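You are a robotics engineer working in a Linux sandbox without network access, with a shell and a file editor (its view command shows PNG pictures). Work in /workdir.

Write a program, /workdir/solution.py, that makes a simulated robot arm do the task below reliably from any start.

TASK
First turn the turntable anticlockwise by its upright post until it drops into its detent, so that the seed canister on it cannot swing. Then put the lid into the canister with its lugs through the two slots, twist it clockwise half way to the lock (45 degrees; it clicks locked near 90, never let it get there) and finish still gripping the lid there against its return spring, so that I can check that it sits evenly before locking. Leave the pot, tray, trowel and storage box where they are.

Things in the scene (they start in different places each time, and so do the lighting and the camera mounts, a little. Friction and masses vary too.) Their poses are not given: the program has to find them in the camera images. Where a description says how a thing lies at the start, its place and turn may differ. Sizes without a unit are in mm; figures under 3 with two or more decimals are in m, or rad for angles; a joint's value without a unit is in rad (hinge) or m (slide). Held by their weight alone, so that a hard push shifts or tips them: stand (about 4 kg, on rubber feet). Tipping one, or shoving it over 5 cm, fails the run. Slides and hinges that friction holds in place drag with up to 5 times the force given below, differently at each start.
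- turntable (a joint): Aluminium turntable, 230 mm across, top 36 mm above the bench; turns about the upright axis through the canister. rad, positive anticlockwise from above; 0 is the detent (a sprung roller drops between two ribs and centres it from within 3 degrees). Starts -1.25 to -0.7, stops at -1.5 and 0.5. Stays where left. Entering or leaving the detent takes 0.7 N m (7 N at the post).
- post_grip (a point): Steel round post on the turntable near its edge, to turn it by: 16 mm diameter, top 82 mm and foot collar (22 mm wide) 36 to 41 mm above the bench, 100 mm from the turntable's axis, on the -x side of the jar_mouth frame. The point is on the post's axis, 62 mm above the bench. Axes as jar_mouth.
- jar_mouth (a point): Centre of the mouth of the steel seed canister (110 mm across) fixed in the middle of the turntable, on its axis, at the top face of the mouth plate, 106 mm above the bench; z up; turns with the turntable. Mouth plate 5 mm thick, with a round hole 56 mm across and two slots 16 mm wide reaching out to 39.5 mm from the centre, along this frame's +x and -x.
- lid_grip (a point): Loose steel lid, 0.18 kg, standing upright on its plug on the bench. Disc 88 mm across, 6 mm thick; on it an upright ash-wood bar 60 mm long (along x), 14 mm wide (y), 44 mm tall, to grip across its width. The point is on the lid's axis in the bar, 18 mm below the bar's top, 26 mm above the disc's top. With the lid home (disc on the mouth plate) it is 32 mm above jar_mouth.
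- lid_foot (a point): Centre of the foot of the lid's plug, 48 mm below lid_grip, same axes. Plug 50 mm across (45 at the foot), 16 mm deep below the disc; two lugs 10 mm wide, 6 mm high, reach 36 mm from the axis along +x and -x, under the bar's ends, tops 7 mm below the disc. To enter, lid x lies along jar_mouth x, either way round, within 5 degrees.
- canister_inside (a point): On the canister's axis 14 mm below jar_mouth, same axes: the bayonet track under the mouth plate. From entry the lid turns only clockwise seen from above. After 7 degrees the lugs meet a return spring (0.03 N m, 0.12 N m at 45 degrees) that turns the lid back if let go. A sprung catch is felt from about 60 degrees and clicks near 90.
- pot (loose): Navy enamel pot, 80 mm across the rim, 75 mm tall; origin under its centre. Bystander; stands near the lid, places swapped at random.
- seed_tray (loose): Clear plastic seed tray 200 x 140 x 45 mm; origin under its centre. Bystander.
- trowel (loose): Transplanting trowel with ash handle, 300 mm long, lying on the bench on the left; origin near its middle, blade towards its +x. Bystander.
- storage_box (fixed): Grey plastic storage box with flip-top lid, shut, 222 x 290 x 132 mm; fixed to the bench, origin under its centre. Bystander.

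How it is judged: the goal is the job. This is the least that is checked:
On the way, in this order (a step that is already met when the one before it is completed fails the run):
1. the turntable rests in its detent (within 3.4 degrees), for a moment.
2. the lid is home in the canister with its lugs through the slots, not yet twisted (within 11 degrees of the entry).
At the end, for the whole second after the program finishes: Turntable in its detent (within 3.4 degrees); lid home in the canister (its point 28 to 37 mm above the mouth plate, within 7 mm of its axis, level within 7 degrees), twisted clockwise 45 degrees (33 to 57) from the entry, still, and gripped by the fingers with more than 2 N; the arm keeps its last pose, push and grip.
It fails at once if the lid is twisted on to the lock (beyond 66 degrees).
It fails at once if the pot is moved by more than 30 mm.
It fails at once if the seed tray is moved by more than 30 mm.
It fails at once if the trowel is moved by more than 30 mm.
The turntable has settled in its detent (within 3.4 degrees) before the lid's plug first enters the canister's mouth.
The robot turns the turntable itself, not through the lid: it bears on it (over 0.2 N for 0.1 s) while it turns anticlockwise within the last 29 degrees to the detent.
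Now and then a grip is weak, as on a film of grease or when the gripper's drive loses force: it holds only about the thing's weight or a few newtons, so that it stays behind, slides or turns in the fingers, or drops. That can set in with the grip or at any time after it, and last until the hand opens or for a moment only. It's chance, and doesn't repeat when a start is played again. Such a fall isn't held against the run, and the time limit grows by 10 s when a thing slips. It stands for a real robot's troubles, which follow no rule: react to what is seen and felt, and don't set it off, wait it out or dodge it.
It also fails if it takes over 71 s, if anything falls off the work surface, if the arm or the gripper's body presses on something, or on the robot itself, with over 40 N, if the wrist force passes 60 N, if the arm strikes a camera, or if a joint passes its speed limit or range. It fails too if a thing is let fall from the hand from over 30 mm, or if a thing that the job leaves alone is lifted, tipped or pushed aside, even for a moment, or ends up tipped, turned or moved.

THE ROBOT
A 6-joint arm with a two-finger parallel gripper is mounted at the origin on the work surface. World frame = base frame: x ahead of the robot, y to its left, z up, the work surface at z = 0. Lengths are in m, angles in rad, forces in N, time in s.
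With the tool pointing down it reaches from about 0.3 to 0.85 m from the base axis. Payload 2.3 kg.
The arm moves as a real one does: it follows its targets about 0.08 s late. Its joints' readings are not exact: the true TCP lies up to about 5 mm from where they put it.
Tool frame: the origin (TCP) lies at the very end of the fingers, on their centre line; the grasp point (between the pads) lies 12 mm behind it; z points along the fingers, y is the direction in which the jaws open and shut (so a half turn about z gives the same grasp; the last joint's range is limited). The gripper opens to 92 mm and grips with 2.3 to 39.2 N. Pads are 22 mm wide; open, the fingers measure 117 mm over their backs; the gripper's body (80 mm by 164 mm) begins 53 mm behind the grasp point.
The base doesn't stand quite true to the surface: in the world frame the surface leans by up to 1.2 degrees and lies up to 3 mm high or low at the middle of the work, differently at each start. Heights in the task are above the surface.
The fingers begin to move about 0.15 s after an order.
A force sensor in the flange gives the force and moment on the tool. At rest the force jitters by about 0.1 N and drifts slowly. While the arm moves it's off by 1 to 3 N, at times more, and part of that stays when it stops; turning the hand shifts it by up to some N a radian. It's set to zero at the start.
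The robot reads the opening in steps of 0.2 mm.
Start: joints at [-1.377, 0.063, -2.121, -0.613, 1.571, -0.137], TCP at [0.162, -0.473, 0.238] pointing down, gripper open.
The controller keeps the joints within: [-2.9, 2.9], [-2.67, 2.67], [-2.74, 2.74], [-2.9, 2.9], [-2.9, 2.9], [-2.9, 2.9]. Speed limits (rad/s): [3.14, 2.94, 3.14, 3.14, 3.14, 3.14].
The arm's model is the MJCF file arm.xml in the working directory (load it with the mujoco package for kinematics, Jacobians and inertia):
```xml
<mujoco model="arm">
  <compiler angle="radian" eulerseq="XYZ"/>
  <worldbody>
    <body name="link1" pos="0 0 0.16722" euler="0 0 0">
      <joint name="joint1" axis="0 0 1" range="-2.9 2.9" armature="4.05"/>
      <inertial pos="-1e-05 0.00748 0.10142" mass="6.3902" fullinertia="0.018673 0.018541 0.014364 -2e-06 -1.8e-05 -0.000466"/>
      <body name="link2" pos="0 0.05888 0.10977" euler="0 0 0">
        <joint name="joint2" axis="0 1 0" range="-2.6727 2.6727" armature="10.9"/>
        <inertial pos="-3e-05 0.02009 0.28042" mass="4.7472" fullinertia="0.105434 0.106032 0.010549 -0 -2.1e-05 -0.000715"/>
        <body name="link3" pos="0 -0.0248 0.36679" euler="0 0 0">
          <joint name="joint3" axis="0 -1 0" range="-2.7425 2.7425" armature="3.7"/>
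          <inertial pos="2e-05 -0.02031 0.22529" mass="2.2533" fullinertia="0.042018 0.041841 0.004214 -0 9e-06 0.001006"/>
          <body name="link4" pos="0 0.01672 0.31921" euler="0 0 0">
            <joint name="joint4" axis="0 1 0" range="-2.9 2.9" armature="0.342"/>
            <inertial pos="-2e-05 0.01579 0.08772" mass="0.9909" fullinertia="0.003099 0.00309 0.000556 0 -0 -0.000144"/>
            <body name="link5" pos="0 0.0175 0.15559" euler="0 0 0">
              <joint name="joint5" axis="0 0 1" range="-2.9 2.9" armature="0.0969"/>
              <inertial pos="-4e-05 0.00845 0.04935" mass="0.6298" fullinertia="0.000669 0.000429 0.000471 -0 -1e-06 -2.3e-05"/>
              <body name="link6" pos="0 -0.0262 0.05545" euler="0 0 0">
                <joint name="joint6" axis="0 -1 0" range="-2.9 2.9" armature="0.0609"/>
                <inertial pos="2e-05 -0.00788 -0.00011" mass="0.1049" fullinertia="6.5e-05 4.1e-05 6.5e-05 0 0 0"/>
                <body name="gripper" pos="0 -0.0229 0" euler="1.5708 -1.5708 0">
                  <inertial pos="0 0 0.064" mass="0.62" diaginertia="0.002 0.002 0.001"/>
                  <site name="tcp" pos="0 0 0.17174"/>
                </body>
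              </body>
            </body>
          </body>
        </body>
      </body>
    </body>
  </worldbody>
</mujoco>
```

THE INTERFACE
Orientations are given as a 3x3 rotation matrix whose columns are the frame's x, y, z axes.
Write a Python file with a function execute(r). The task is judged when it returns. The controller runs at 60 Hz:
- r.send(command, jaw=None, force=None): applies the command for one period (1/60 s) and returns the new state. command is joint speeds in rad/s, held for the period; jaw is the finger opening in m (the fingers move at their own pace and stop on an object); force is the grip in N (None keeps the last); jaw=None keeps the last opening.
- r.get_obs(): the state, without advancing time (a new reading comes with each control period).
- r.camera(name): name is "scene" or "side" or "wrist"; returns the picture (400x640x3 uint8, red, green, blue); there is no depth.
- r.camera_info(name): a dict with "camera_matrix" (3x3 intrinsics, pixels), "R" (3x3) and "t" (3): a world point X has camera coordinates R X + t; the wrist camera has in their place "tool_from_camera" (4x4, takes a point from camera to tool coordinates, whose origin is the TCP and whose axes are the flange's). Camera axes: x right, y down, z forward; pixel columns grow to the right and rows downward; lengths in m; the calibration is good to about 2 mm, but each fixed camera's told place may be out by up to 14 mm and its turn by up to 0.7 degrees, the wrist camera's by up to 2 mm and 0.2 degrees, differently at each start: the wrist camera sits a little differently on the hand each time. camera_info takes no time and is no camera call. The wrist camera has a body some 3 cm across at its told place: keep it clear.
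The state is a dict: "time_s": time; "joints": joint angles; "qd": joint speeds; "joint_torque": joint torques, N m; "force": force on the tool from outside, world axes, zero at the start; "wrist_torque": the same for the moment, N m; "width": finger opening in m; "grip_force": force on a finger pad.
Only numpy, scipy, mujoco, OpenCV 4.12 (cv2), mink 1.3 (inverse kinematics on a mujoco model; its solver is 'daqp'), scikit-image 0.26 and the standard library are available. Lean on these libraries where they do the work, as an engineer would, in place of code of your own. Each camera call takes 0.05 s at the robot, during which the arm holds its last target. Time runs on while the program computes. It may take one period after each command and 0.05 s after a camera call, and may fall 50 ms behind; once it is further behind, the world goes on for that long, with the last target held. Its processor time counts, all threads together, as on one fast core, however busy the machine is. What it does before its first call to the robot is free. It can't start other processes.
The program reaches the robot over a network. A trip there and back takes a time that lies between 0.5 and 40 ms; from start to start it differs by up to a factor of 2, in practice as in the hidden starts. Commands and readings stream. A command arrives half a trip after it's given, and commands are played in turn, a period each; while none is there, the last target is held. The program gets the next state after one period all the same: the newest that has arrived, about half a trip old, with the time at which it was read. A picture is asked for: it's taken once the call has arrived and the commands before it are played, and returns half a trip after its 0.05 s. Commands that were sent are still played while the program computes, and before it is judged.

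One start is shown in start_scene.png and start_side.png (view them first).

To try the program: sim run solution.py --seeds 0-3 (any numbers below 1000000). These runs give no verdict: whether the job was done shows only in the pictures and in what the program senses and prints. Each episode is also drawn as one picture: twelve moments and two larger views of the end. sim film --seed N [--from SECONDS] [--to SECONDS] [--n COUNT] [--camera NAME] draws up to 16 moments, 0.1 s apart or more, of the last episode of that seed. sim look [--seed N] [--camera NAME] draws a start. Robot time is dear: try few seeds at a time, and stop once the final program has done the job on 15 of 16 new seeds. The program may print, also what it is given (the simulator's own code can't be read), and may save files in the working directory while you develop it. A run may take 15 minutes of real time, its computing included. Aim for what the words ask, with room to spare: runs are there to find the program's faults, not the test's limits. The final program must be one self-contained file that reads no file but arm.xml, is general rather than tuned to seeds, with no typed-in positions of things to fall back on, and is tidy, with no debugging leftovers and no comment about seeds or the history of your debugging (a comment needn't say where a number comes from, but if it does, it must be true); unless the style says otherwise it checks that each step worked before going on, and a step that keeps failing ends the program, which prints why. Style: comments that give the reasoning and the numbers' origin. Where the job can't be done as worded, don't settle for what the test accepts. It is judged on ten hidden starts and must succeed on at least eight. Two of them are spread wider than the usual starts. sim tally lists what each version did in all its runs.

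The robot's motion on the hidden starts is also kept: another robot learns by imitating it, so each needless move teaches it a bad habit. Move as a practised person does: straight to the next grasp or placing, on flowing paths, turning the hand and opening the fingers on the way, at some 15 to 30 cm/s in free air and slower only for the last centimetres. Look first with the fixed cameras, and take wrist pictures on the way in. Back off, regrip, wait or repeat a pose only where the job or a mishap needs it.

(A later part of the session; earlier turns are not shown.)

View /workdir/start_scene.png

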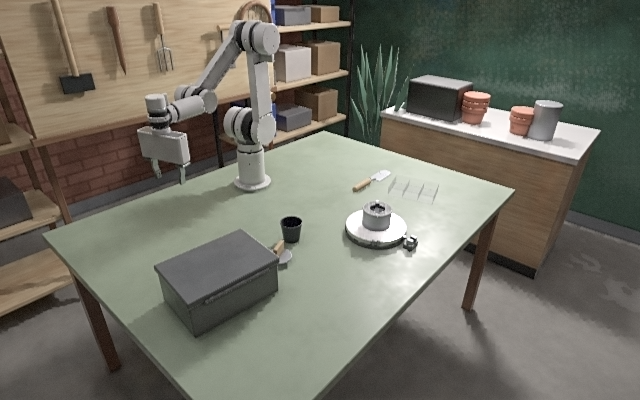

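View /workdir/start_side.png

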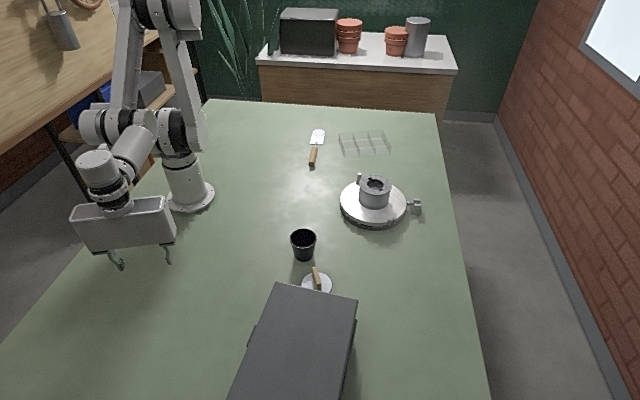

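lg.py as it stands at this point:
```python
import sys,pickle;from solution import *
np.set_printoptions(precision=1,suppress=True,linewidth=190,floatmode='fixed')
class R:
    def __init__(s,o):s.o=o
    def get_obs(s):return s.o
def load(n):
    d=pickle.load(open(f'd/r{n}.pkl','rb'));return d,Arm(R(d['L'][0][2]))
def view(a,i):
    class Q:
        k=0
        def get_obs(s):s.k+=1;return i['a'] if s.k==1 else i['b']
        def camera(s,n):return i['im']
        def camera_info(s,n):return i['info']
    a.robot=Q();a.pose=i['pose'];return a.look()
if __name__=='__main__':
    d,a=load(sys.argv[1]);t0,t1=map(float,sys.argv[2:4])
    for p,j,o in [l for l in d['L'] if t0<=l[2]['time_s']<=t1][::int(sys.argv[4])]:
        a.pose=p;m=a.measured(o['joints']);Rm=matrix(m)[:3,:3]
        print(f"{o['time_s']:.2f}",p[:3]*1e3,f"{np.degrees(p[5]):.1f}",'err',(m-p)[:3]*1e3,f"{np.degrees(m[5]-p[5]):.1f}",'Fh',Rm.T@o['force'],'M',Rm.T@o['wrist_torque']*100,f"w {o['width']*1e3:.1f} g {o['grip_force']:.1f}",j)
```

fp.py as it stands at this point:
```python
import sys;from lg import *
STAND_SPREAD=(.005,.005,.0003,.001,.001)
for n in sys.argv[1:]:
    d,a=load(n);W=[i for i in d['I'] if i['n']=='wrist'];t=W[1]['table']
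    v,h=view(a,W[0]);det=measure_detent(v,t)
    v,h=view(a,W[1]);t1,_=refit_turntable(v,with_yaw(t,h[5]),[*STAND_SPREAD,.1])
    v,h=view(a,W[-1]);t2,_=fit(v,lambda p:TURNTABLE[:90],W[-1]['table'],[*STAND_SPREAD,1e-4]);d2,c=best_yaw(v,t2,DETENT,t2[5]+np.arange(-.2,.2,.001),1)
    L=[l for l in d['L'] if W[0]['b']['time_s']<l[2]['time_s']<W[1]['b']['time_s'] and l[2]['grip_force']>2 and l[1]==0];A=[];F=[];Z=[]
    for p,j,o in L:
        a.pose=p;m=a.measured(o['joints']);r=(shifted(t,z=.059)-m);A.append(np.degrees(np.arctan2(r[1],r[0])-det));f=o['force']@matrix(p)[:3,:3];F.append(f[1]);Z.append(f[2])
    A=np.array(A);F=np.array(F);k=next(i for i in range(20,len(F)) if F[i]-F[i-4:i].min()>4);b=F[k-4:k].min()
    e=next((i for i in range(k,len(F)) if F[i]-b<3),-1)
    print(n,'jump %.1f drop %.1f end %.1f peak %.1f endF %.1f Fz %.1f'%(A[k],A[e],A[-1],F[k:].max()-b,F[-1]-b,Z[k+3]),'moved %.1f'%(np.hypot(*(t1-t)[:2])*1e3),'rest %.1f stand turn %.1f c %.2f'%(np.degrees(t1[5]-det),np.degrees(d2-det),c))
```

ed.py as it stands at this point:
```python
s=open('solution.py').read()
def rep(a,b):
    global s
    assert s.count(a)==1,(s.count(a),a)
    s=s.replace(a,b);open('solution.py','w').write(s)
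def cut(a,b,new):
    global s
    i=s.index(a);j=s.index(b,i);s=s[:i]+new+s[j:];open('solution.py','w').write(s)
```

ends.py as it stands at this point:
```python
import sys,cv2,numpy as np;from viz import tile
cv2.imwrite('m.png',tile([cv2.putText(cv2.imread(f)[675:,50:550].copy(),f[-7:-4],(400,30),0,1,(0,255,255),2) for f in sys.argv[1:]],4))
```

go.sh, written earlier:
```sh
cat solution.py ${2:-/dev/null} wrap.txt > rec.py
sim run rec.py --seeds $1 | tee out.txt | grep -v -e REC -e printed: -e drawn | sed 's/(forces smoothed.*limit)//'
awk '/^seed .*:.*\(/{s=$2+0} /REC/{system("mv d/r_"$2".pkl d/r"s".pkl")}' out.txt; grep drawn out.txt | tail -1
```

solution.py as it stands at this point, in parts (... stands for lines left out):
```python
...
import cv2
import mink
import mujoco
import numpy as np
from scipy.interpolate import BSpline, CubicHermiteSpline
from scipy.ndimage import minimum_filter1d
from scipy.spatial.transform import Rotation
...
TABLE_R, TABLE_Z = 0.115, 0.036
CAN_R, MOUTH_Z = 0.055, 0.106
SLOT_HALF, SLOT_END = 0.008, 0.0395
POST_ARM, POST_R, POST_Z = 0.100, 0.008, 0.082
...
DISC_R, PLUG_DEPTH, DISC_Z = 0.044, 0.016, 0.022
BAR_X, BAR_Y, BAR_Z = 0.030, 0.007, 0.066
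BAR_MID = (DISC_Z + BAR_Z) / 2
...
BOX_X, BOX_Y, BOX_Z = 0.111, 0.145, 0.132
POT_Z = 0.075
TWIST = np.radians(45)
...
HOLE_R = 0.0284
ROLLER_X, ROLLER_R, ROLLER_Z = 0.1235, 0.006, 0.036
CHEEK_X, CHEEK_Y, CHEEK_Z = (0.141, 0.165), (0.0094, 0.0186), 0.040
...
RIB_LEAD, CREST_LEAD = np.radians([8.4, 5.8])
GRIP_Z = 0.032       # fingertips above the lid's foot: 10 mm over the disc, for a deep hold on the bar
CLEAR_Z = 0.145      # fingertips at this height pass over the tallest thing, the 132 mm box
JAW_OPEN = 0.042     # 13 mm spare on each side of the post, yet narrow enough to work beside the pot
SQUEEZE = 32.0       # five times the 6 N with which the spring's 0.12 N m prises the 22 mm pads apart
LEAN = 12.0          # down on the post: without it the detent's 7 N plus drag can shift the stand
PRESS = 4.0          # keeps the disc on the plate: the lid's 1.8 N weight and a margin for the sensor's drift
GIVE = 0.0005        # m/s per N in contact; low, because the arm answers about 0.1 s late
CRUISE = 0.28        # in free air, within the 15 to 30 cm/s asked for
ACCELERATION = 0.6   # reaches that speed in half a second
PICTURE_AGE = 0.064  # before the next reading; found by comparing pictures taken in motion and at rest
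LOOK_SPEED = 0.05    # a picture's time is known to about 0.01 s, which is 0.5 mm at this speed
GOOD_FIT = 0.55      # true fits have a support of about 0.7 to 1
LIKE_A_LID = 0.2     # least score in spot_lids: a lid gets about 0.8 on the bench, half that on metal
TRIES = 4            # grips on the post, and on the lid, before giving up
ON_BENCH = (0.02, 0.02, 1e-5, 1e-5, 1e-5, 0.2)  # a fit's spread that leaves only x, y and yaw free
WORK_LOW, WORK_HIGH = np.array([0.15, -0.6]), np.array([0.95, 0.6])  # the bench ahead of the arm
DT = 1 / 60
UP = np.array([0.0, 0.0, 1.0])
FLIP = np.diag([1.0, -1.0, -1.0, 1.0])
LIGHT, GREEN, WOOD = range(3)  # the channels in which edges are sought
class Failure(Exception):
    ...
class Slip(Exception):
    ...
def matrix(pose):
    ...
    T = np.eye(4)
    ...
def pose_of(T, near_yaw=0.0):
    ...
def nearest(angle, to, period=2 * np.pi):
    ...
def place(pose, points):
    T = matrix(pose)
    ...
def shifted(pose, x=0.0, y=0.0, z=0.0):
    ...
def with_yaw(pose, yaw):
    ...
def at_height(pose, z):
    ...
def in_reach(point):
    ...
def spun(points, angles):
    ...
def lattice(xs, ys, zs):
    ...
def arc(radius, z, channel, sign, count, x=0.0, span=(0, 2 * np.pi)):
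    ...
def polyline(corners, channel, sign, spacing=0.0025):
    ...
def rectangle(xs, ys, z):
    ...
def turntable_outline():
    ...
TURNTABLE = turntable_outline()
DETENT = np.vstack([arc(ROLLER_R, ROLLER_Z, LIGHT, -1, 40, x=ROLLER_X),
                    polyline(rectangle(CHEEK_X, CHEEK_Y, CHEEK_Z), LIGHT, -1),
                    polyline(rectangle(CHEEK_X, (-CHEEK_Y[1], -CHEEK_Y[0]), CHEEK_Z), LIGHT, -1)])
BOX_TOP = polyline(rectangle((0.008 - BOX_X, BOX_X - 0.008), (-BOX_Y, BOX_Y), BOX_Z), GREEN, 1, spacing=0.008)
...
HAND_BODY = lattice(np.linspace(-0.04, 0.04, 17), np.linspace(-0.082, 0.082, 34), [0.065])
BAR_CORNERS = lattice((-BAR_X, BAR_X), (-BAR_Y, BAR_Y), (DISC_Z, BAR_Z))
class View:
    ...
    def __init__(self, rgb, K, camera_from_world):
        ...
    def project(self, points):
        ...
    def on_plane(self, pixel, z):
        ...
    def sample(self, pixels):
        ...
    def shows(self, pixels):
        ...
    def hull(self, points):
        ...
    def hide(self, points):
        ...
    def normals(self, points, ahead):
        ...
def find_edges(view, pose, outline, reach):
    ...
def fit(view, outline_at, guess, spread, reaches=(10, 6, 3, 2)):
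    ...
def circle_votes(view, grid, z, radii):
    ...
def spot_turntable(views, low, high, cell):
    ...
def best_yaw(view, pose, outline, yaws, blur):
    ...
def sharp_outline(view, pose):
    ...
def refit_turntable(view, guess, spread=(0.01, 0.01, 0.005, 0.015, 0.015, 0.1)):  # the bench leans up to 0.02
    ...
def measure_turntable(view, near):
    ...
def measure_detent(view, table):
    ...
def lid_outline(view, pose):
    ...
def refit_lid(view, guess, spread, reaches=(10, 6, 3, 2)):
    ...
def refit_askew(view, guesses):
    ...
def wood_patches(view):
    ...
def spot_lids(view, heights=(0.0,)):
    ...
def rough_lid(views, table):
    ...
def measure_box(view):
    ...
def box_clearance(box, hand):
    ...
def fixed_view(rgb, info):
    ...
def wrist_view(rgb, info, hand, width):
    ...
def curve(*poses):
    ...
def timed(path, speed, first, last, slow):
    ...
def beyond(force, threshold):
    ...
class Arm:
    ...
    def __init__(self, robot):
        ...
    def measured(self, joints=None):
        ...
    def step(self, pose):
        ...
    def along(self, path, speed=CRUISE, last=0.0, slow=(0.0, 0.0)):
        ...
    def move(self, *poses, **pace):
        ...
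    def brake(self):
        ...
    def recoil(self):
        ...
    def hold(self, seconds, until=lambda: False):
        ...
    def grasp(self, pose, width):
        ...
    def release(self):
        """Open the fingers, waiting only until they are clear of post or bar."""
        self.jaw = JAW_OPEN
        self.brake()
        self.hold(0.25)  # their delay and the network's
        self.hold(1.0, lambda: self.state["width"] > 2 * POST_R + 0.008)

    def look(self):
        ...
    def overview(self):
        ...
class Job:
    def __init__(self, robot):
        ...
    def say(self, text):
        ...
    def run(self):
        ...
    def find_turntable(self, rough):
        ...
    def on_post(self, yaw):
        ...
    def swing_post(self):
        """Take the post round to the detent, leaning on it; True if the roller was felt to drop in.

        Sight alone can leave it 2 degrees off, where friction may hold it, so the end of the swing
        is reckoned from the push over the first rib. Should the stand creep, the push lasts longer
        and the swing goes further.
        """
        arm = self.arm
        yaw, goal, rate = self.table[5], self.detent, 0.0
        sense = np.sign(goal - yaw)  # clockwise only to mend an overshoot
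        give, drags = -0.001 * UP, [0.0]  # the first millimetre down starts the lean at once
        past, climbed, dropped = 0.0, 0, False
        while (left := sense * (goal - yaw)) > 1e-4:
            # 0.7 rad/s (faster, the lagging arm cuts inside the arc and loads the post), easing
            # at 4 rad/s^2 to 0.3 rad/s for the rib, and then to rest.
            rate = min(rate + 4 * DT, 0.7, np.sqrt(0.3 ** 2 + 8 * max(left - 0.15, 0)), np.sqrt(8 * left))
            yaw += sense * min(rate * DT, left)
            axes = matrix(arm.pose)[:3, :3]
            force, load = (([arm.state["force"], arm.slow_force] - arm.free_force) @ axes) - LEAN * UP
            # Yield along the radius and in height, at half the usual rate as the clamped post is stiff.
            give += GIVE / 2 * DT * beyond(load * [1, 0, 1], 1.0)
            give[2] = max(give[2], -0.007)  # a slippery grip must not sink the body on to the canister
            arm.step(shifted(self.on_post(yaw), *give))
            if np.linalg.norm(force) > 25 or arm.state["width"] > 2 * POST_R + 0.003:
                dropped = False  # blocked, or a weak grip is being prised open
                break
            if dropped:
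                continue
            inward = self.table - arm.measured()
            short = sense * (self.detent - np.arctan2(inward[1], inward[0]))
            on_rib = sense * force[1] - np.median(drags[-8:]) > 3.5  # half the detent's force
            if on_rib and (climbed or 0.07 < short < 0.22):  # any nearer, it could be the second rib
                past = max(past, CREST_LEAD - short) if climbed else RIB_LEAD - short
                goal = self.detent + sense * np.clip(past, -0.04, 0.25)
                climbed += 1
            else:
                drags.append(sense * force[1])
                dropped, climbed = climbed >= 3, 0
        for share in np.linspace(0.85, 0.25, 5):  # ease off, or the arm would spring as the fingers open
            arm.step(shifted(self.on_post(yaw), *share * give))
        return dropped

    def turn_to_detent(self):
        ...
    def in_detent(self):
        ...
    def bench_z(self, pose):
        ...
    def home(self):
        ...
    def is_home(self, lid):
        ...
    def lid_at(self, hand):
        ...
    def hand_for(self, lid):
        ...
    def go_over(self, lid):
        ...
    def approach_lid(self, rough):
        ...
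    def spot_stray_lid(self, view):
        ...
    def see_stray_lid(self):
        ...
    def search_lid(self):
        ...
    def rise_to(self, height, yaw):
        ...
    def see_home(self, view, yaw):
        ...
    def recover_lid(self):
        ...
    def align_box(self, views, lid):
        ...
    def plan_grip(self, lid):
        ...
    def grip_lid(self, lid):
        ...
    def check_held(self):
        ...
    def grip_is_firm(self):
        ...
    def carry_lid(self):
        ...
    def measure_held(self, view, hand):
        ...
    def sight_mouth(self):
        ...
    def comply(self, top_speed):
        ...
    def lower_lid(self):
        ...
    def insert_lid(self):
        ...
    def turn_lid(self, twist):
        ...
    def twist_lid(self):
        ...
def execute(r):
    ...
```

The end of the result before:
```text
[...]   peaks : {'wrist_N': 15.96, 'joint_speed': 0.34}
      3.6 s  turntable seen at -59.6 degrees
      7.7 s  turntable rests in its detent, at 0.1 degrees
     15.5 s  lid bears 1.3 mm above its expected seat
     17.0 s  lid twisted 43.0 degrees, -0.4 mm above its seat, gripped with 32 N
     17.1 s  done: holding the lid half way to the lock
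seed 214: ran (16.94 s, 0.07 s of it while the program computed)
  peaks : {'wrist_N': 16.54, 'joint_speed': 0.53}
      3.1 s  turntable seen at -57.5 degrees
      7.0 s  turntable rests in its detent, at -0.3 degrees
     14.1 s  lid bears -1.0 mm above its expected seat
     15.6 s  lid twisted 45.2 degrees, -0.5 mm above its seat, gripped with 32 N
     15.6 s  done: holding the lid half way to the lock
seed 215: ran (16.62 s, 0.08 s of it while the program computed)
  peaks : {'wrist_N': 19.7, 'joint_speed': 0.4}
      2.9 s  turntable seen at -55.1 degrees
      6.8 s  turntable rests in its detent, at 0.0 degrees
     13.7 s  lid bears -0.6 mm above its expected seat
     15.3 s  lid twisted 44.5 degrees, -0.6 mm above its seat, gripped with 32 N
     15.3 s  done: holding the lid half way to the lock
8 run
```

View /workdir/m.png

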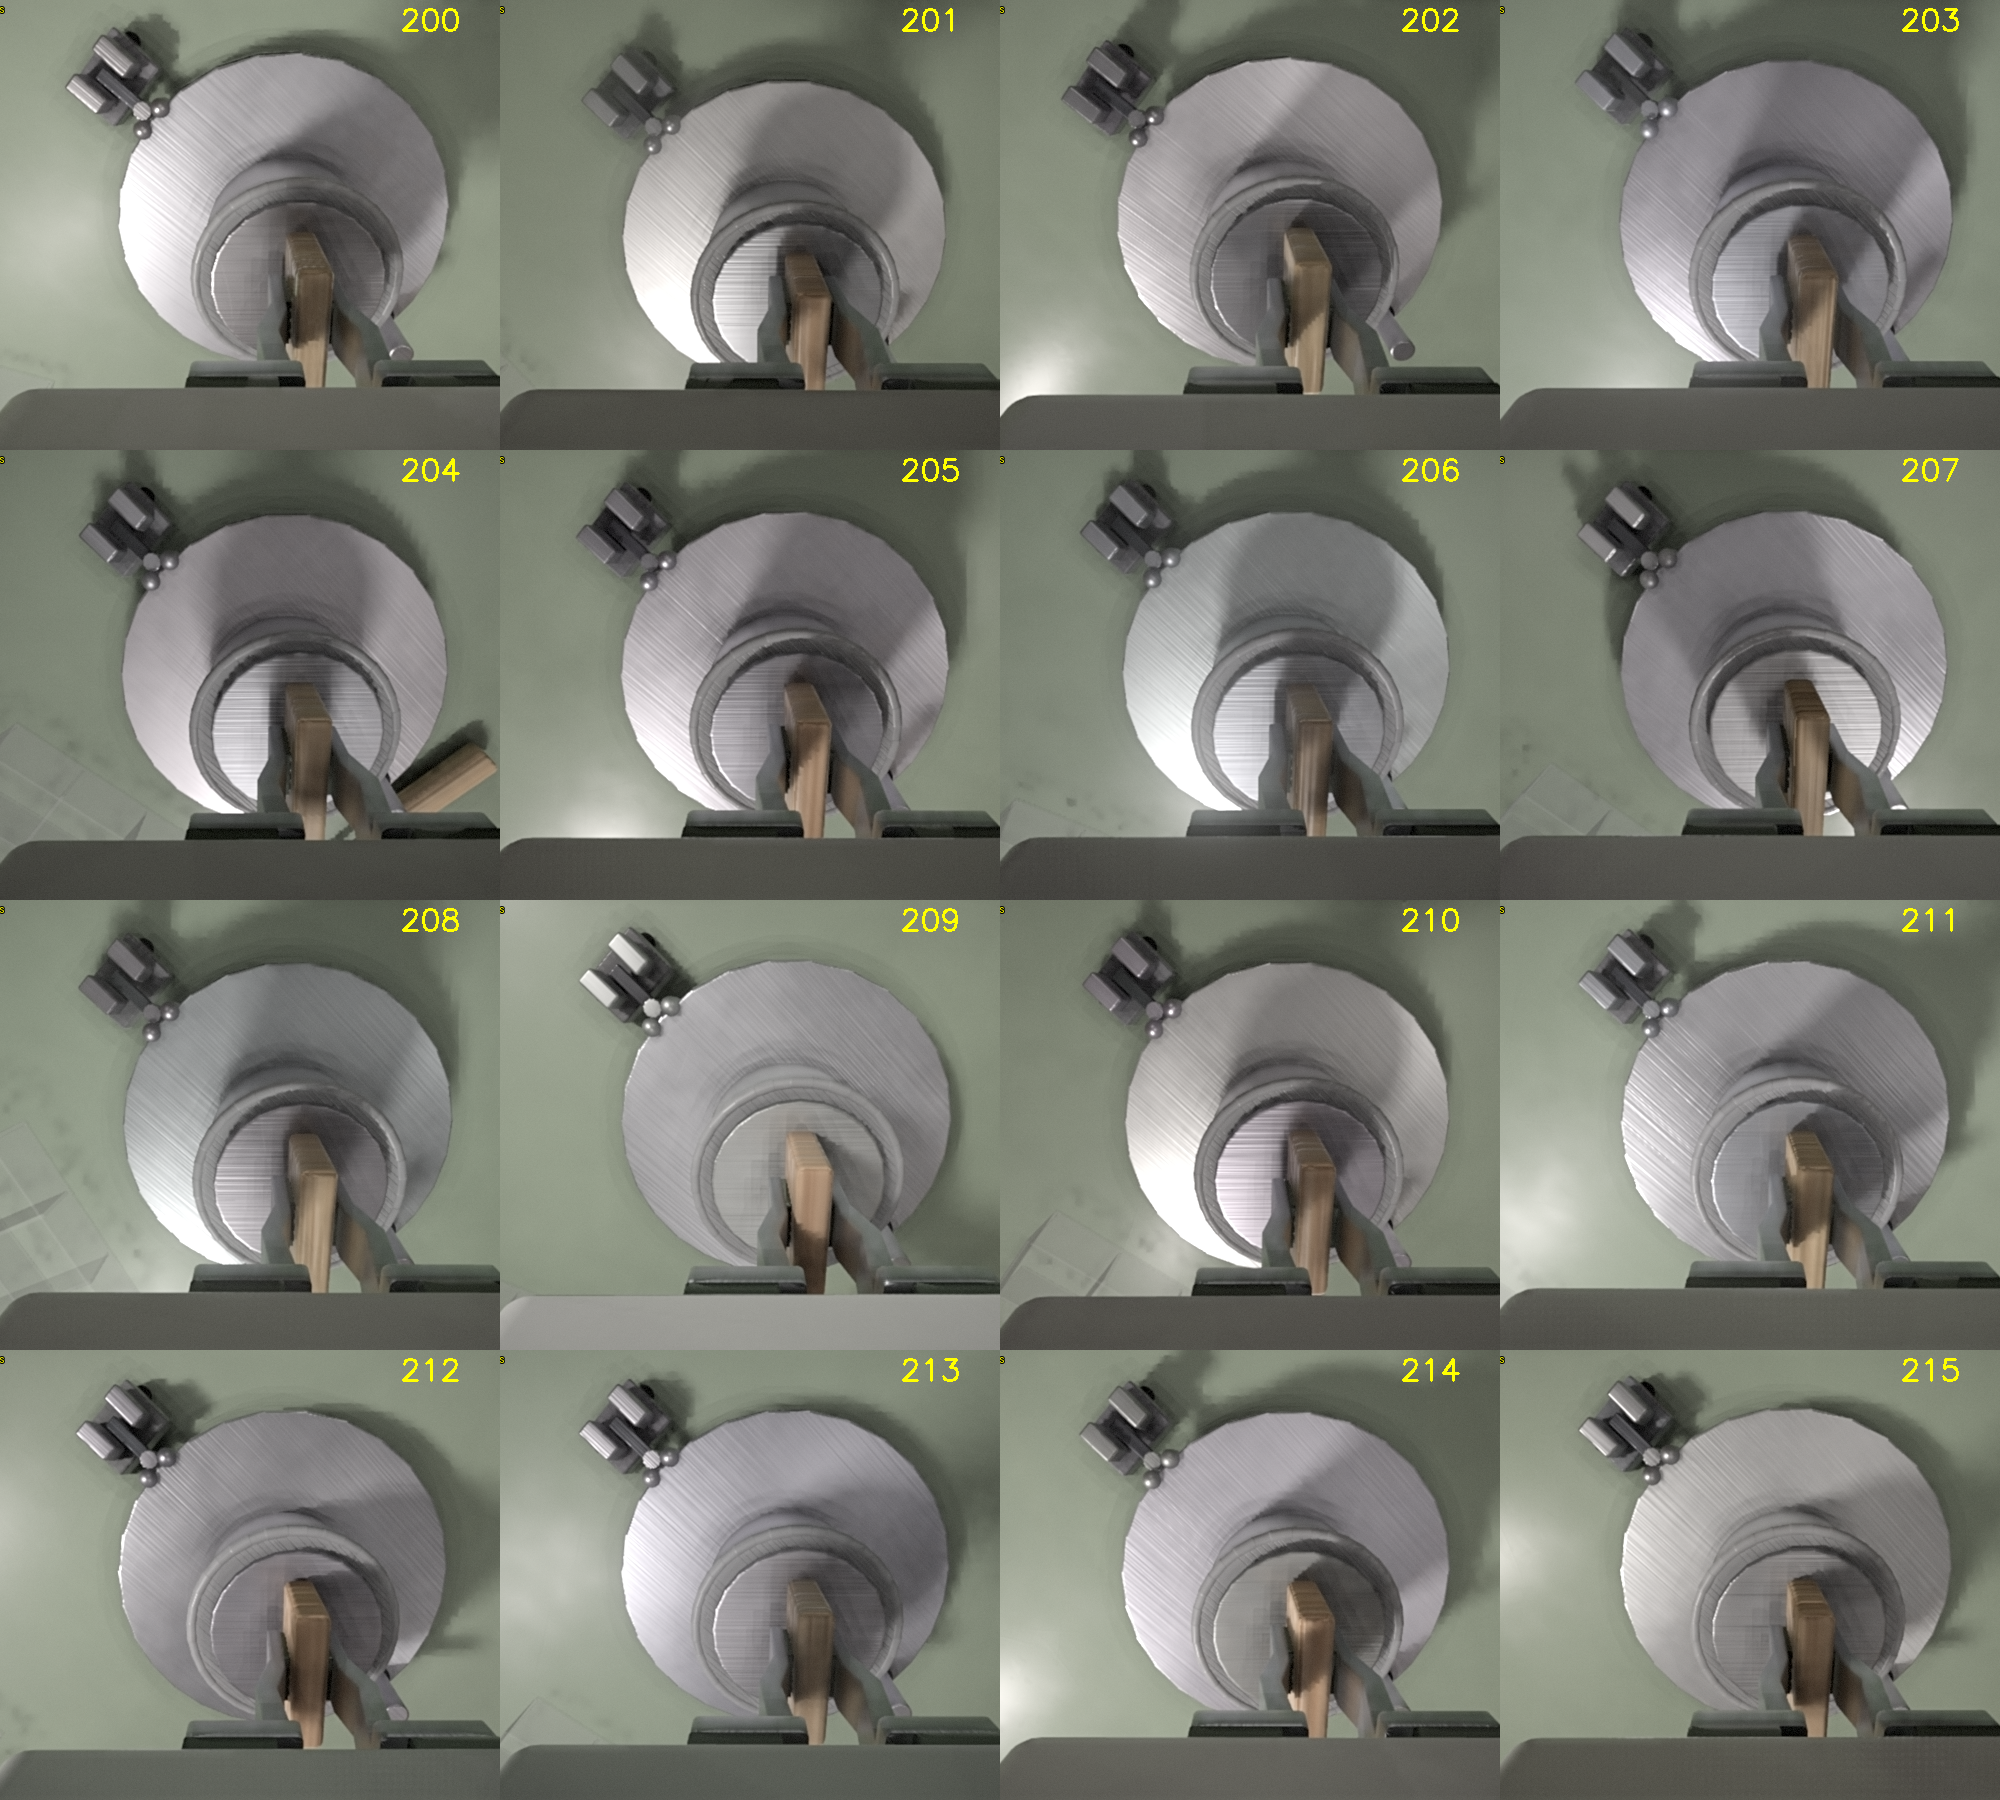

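```bash
cd /workdir; bash go.sh 212 | head -3; python3 - <<'E'
from lg import *
d,a=load(212);F=np.array([[l[2]['time_s'],np.linalg.norm(l[2]['force'])] for l in d['L']])
print([(t,round(F[(F[:,0]//1)==t,1].max())) for t in range(1,16)])
E
python3 fp.py 212; python3 lg.py 212 4.6 7 12 | cut -c1-90; sim tally | tail -8; grep -n -i -e dbg -e seed solution.py; python3 - <<'E'
import re;s=open('/workdir/solution.py').read()
print([n for n in set(re.findall(r'def (\w+)',s)+re.findall(r'\b[A-Z_]{3,}\b',s)) if len(re.findall(r'\b'+n+r'\b',s))<2], max(map(len,s.splitlines())))
E
mkdir -p dev; mv v?.py c1.py g2.py grab.py an.py fp.py lg.py sh.py viz.py ed.py ends.py rec.py *.txt *.sh m*.png d dev/; ls
```

```text
seed 212: ran (17.27 s, 0.08 s of it while the program computed)
  peaks : {'wrist_N': 36.7, 'joint_speed': 0.35}
      3.0 s  turntable seen at -66.0 degrees
[(1, 1), (2, 2), (3, 2), (4, 17), (5, 26), (6, 45), (7, 9), (8, 4), (9, 3), (10, 5), (11, 5), (12, 5), (13, 4), (14, 8), (15, 6)]
212 jump -7.3 drop -4.6 end 0.7 peak 7.8 endF -2.3 Fz 8.1 moved 2.5 rest -0.3 stand turn -0.2 c 0.38
4.61 [441.3 142.9  61.8] -54.7 err [-0.2  0.1  1.0] 0.0 Fh [-2.7 -5.1 -0.3] M [-65.7  36.7
4.81 [435.5 138.5  60.0] -50.5 err [6.0 4.7 2.8] -3.1 Fh [-7.0 -0.0  3.0] M [-12.4 125.7 -
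5.01 [425.2 129.1  59.4] -42.5 err [8.0 7.5 3.2] -4.1 Fh [-10.2  -0.7  14.6] M [-11.7 181.
5.21 [416.1 118.3  59.2] -34.5 err [7.0 8.3 3.1] -4.1 Fh [-13.7   1.0  18.5] M [ -9.2 233.
5.41 [408.4 106.5  59.4] -26.5 err [6.0 8.7 2.8] -4.1 Fh [-14.8   0.7  20.7] M [  1.6 256.
5.61 [402.3  93.6  59.6] -18.5 err [4.9 8.8 2.5] -4.1 Fh [-13.9   0.7  18.7] M [ 17.8 230.
5.81 [398.1  79.9  59.9] -10.4 err [3.7 8.6 2.2] -4.2 Fh [-11.6   2.2  14.9] M [ 34.2 179.
6.01 [395.9  65.6  60.1] -2.4 err [2.6 8.4 2.0] -4.2 Fh [-10.1   2.1  13.9] M [ 50.1 140.1
6.21 [395.6  54.8  60.2] 3.6 err [1.8 4.9 2.0] -2.4 Fh [-7.9  2.9 10.8] M [ 62.9 100.6   6
6.41 [395.8  48.5  60.2] 7.0 err [1.8 4.8 2.0] -1.8 Fh [-6.0 10.1  8.1] M [175.3  58.5  -8
6.61 [396.5  42.3  60.1] 10.4 err [1.7 4.2 2.2] -1.7 Fh [-4.2  4.2  5.1] M [83.4 27.6  2.5
6.81 [400.2  40.1  61.2] 12.1 err [-1.1 -0.1  1.2] -0.3 Fh [0.8 1.0 0.5] M [ 21.7 -62.5  1
version 27, rec.py: 1 runs, on seeds 30; peak wrist force 22 N, highest fall 114 mm, largest shift of a thing to be left alone 0 mm
version 28, rec.py: 1 runs, on seeds 6; peak wrist force 20 N, highest fall 3 mm, largest shift of a thing to be left alone 0 mm
version 29, solution.py: 8 runs, on seeds 100-107; peak wrist force 32 N, highest fall 0 mm, largest shift of a thing to be left alone 0 mm
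version 30, rec.py: 1 runs, on seeds 103; peak wrist force 32 N, highest fall 0 mm, largest shift of a thing to be left alone 0 mm
version 31, rec.py: 6 runs, on seeds 23-24,30-32,103; peak wrist force 30 N, highest fall 0 mm, largest shift of a thing to be left alone 0 mm
version 32, rec.py: 3 runs, on seeds 23-24,30; peak wrist force 26 N, highest fall 0 mm, largest shift of a thing to be left alone 0 mm
version 33, rec.py: 3 runs, on seeds 23-24,212; peak wrist force 37 N, highest fall 0 mm, largest shift of a thing to be left alone 0 mm
version 34, solution.py as it stands: 16 runs, on seeds 200-215; peak wrist force 37 N, highest fall 0 mm, largest shift of a thing to be left alone 0 mm
['execute', 'CC_STAT_AREA', 'INTER_LINEAR', 'INTER_NEAREST'] 118
arm.xml
dev
pics
solution.py
start_scene.png
start_side.png
```

```bash
cd /workdir; mv dev/* .; python3 lg.py 212 6.68 7.15 2 | cut -c1-90
```

```text
6.69 [396.9  39.8  60.0] 11.8 err [1.6 3.8 2.4] -1.7 Fh [-1.5  2.6  2.2] M [ 52.9 -18.3   
6.72 [397.0  39.3  59.9] 12.1 err [1.7 3.1 2.4] -1.4 Fh [-0.2  2.1  0.8] M [ 42.9 -45.0   
6.76 [398.3  39.6  60.4] 12.1 err [0.6 1.7 2.0] -0.9 Fh [ 2.1  1.6 -0.2] M [ 28.6 -75.4  1
6.79 [399.6  39.9  60.9] 12.1 err [-0.5  0.5  1.5] -0.4 Fh [3.1 1.2 0.8] M [ 20.1 -99.1  1
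6.83 [400.7  40.1  61.3] 12.1 err [-1.5 -0.5  1.0] -0.2 Fh [-3.4  0.9  5.5] M [24.4 13.4 1
6.86 [400.9  40.2  61.4] 12.1 err [-1.5 -1.0  0.8] -0.2 Fh [-14.8   0.9  22.1] M [ 31.5 22
6.89 [400.9  40.2  61.4] 12.1 err [-1.3 -1.5  0.7] -0.1 Fh [-23.0  -0.0  26.8] M [ 14.8 36
6.92 [400.9  40.2  61.4] 12.1 err [-1.2 -1.6  0.7] -0.1 Fh [-31.8   2.6  31.4] M [ 59.9 53
6.96 [400.9  40.2  61.4] 12.1 err [-1.2 -1.6  0.8] -0.1 Fh [-27.0   1.4  23.6] M [ 34.8 44
6.99 [400.9  40.2  61.4] 12.1 err [-1.3 -1.6  0.9] -0.1 Fh [-20.9   0.2  15.9] M [ 11.6 33
7.03 [400.9  40.2  61.4] 12.1 err [-0.9 -1.4  1.0] -0.1 Fh [-1.9  0.2  0.5] M [-1.2 -5.5  
7.06 [400.9  40.2  61.4] 12.1 err [-0.2 -1.1  1.2] -0.1 Fh [-2.4  0.3  0.0] M [ 2.5 -5.4  
7.09 [400.9  40.2  61.4] 12.1 err [ 0.5 -1.1  1.5] -0.1 Fh [-2.5  0.3 -0.3] M [ 1.0 -5.8  
7.12 [400.9  40.2  61.4] 12.1 err [ 1.1 -1.2  1.6] -0.1 Fh [-3.0  0.4 -0.3] M [ 1.0 -5.8
```

```bash
cd /workdir; python3 - <<'E'
from ed import *
cut("        for share in np.linspace(0.85","        return dropped","        arm.hold(0.05)  # the arm catches up before the fingers begin to open\n")
rep("2 * POST_R + 0.008)","2 * POST_R + 0.014)")
rep("waiting only until they are clear of post or bar.","waiting until they are well clear and the unloaded arm has sprung back.")
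E
sim run solution.py --seeds 212 | head -8| sed 's/(forces smoothed.*limit)//'
```

```text
seed 212: ran (17.27 s, 0.08 s of it while the program computed)
  peaks : {'wrist_N': 24.63, 'joint_speed': 0.37}
  printed:
      3.0 s  turntable seen at -66.0 degrees
      7.2 s  turntable rests in its detent, at -0.2 degrees
     14.4 s  lid bears -0.9 mm above its expected seat
     15.9 s  lid twisted 45.5 degrees, -0.6 mm above its seat, gripped with 32 N
     15.9 s  done: holding the lid half way to the lock
```

```bash
cd /workdir; for s in 300-307 308-315; do sim run solution.py --seeds $s | grep -v -e printed: -e drawn | sed 's/(forces smoothed.*limit)//'; done; python3 ends.py pics/film_*_3[01][0-9].png; sim tally | tail -2
```

View /workdir/m.png

```text
seed 300: ran (17.56 s, 0.08 s of it while the program computed)
  peaks : {'wrist_N': 17.79, 'joint_speed': 0.63}
      3.1 s  turntable seen at -47.9 degrees
      6.8 s  turntable rests in its detent, at 0.7 degrees
     14.7 s  lid bears -0.7 mm above its expected seat
     16.2 s  lid twisted 42.7 degrees, -0.9 mm above its seat, gripped with 32 N
     16.2 s  done: holding the lid half way to the lock
seed 301: ran (19.66 s, 0.09 s of it while the program computed)
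  peaks : {'wrist_N': 19.35, 'joint_speed': 0.38}
      3.6 s  turntable seen at -43.8 degrees
      7.4 s  turntable rests in its detent, at 0.2 degrees
     16.8 s  lid bears -1.5 mm above its expected seat
     18.3 s  lid twisted 45.1 degrees, -0.6 mm above its seat, gripped with 32 N
     18.3 s  done: holding the lid half way to the lock
seed 302: ran (19.2 s, 0.14 s of it while the program computed)
  peaks : {'wrist_N': 18.42, 'joint_speed': 0.29}
      3.5 s  turntable seen at -65.7 degrees
      7.7 s  turntable rests in its detent, at 0.3 degrees
     16.3 s  lid bears -1.6 mm above its expected seat
     17.8 s  lid twisted 43.3 degrees, -0.6 mm above its seat, gripped with 32 N
     17.9 s  done: holding the lid half way to the lock
seed 303: ran (18.66 s, 0.12 s of it while the program computed)
  peaks : {'wrist_N': 15.42, 'joint_speed': 0.28}
      3.6 s  turntable seen at -45.8 degrees
      7.2 s  turntable rests in its detent, at 0.4 degrees
     15.8 s  lid bears -2.0 mm above its expected seat
     17.3 s  lid twisted 42.4 degrees, -1.8 mm above its seat, gripped with 32 N
     17.3 s  done: holding the lid half way to the lock
seed 304: ran (20.52 s, 0.09 s of it while the program computed)
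  peaks : {'wrist_N': 16.89, 'joint_speed': 0.26}
      3.7 s  turntable seen at -65.4 degrees
      7.9 s  turntable rests in its detent, at -0.0 degrees
     17.6 s  lid bears -0.3 mm above its expected seat
     19.2 s  lid twisted 42.6 degrees, -0.1 mm above its seat, gripped with 32 N
     19.2 s  done: holding the lid half way to the lock
seed 305: ran (20.82 s, 0.08 s of it while the program computed)
  peaks : {'wrist_N': 16.87, 'joint_speed': 0.36}
      3.7 s  turntable seen at -69.2 degrees
      7.9 s  turntable rests in its detent, at -0.1 degrees
     17.9 s  lid bears -2.1 mm above its expected seat
     19.4 s  lid twisted 44.8 degrees, -0.4 mm above its seat, gripped with 32 N
     19.5 s  done: holding the lid half way to the lock
seed 306: ran (20.28 s, 0.24 s of it while the program computed)
  peaks : {'wrist_N': 15.74, 'joint_speed': 0.63}
      3.4 s  turntable seen at -41.4 degrees
      7.0 s  turntable rests in its detent, at -0.3 degrees
     14.0 s  lid bears 7.6 mm above its expected seat
     17.4 s  lid bears 1.2 mm above its expected seat
     18.9 s  lid twisted 43.6 degrees, 0.5 mm above its seat, gripped with 32 N
     19.0 s  done: holding the lid half way to the lock
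seed 307: ran (17.24 s, 0.08 s of it while the program computed)
  peaks : {'wrist_N': 15.52, 'joint_speed': 0.56}
      3.0 s  turntable seen at -64.9 degrees
      7.1 s  turntable rests in its detent, at 0.1 degrees
     14.3 s  lid bears -0.3 mm above its expected seat
     15.9 s  lid twisted 42.6 degrees, 0.4 mm above its seat, gripped with 32 N
     15.9 s  done: holding the lid half way to the lock
8 run
seed 308: ran (17.69 s, 0.07 s of it while the program computed)
  peaks : {'wrist_N': 18.84, 'joint_speed': 0.73}
      3.1 s  turntable seen at -63.9 degrees
      7.2 s  turntable rests in its detent, at 0.0 degrees
     14.8 s  lid bears -0.9 mm above its expected seat
     16.3 s  lid twisted 44.9 degrees, 0.1 mm above its seat, gripped with 32 N
     16.4 s  done: holding the lid half way to the lock
seed 309: ran (19.82 s, 0.08 s of it while the program computed)
  peaks : {'wrist_N': 17.44, 'joint_speed': 0.27}
      3.0 s  turntable seen at -63.7 degrees
      7.0 s  turntable rests in its detent, at -0.2 degrees
     14.6 s  lid bears 2.3 mm above its expected seat
     15.9 s  the lid did not follow the twist: taking hold again
     18.5 s  lid twisted 44.6 degrees, -0.5 mm above its seat, gripped with 32 N
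     18.5 s  done: holding the lid half way to the lock
seed 310: ran (18.21 s, 0.1 s of it while the program computed)
  peaks : {'wrist_N': 18.05, 'joint_speed': 0.38}
      3.1 s  turntable seen at -63.4 degrees
      7.2 s  turntable rests in its detent, at 0.6 degrees
     15.3 s  lid bears -0.6 mm above its expected seat
     16.9 s  lid twisted 42.3 degrees, -0.0 mm above its seat, gripped with 32 N
     16.9 s  done: holding the lid half way to the lock
seed 311: ran (18.03 s, 0.1 s of it while the program computed)
  peaks : {'wrist_N': 19.47, 'joint_speed': 0.59}
      3.2 s  turntable seen at -68.2 degrees
      7.3 s  turntable rests in its detent, at 0.1 degrees
     15.1 s  lid bears 0.0 mm above its expected seat
     16.7 s  lid twisted 44.9 degrees, 0.4 mm above its seat, gripped with 32 N
     16.7 s  done: holding the lid half way to the lock
seed 312: ran (18.9 s, 0.09 s of it while the program computed)
  peaks : {'wrist_N': 16.36, 'joint_speed': 0.34}
      3.1 s  turntable seen at -54.2 degrees
      6.9 s  turntable rests in its detent, at 0.5 degrees
     16.0 s  lid bears -0.9 mm above its expected seat
     17.5 s  lid twisted 42.3 degrees, -1.0 mm above its seat, gripped with 32 N
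     17.6 s  done: holding the lid half way to the lock
seed 313: ran (17.26 s, 0.09 s of it while the program computed)
  peaks : {'wrist_N': 18.67, 'joint_speed': 0.3}
      2.9 s  turntable seen at -52.9 degrees
      6.7 s  turntable rests in its detent, at 0.0 degrees
     14.4 s  lid bears -1.2 mm above its expected seat
     15.9 s  lid twisted 44.5 degrees, -0.1 mm above its seat, gripped with 32 N
     15.9 s  done: holding the lid half way to the lock
seed 314: ran (17.31 s, 0.09 s of it while the program computed)
  peaks : {'wrist_N': 18.84, 'joint_speed': 0.7}
      2.9 s  turntable seen at -67.4 degrees
      7.0 s  turntable rests in its detent, at -0.1 degrees
     14.4 s  lid bears -1.5 mm above its expected seat
     15.9 s  lid twisted 45.2 degrees, 0.3 mm above its seat, gripped with 32 N
     16.0 s  done: holding the lid half way to the lock
seed 315: ran (17.57 s, 0.1 s of it while the program computed)
  peaks : {'wrist_N': 19.59, 'joint_speed': 0.28}
      3.4 s  turntable seen at -40.3 degrees
      7.1 s  turntable rests in its detent, at -0.1 degrees
     14.7 s  lid bears -2.0 mm above its expected seat
     16.2 s  lid twisted 43.1 degrees, -0.8 mm above its seat, gripped with 32 N
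     16.2 s  done: holding the lid half way to the lock
8 run
version 34, solution.py: 16 runs, on seeds 200-215; peak wrist force 37 N, highest fall 0 mm, largest shift of a thing to be left alone 0 mm
version 35, solution.py as it stands: 17 runs, on seeds 212,300-315; peak wrist force 25 N, highest fall 0 mm, largest shift of a thing to be left alone 0 mm
```

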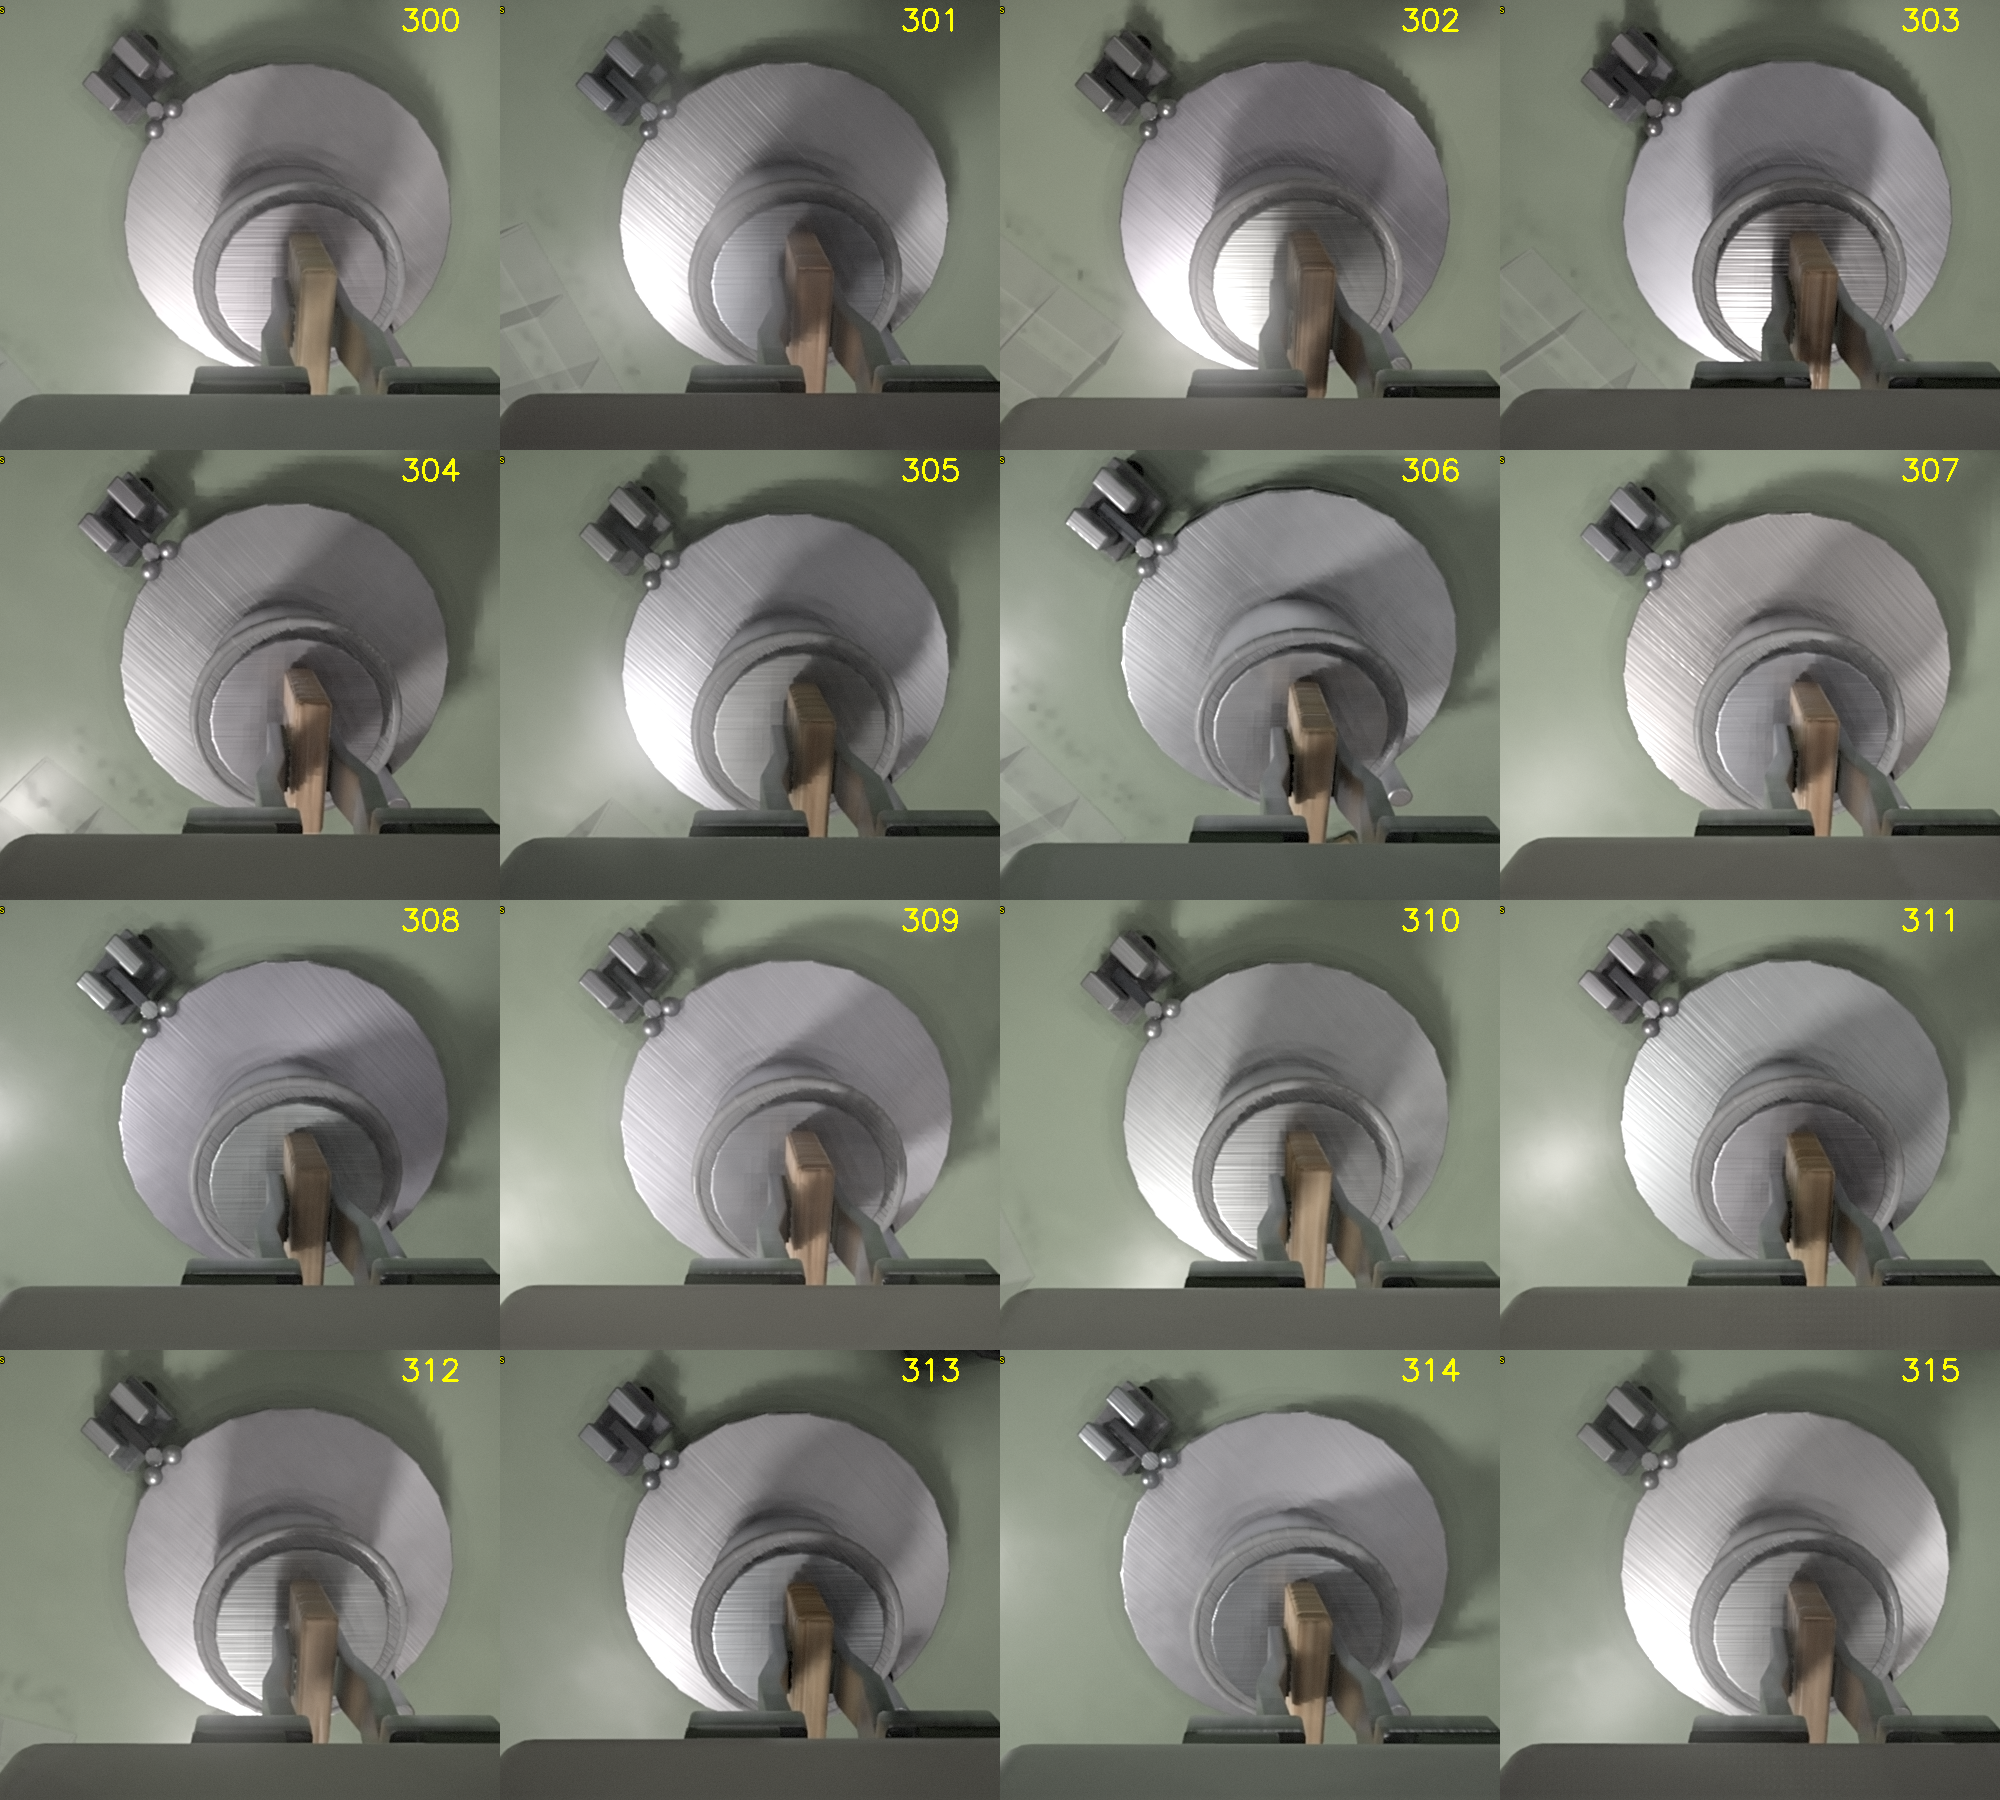

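```bash
cd /workdir; mv v?.py c1.py g2.py grab.py an.py fp.py lg.py sh.py viz.py ed.py ends.py rec.py *.txt *.sh m*.png d dev/; ls; grep -n -i -e dbg -e seed -e "open(" solution.py; sim tally | cut -c1-210
```

```text
arm.xml
dev
pics
solution.py
start_scene.png
start_side.png
versions 1-23: 56 runs
version 24, rec.py: 1 runs, on seeds 23; peak wrist force 23 N, highest fall 0 mm, largest shift of a thing to be left alone 0 mm
version 25, rec.py: 1 runs, on seeds 27; peak wrist force 19 N, highest fall 19 mm, largest shift of a thing to be left alone 0 mm
version 26, rec.py: 1 runs, on seeds 29; peak wrist force 15 N, highest fall 18 mm, largest shift of a thing to be left alone 0 mm
version 27, rec.py: 1 runs, on seeds 30; peak wrist force 22 N, highest fall 114 mm, largest shift of a thing to be left alone 0 mm
version 28, rec.py: 1 runs, on seeds 6; peak wrist force 20 N, highest fall 3 mm, largest shift of a thing to be left alone 0 mm
version 29, solution.py: 8 runs, on seeds 100-107; peak wrist force 32 N, highest fall 0 mm, largest shift of a thing to be left alone 0 mm
version 30, rec.py: 1 runs, on seeds 103; peak wrist force 32 N, highest fall 0 mm, largest shift of a thing to be left alone 0 mm
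version 31, rec.py: 6 runs, on seeds 23-24,30-32,103; peak wrist force 30 N, highest fall 0 mm, largest shift of a thing to be left alone 0 mm
version 32, rec.py: 3 runs, on seeds 23-24,30; peak wrist force 26 N, highest fall 0 mm, largest shift of a thing to be left alone 0 mm
version 33, rec.py: 3 runs, on seeds 23-24,212; peak wrist force 37 N, highest fall 0 mm, largest shift of a thing to be left alone 0 mm
version 34, solution.py: 16 runs, on seeds 200-215; peak wrist force 37 N, highest fall 0 mm, largest shift of a thing to be left alone 0 mm
version 35, solution.py as it stands: 17 runs, on seeds 212,300-315; peak wrist force 25 N, highest fall 0 mm, largest shift of a thing to be left alone 0 mm
```

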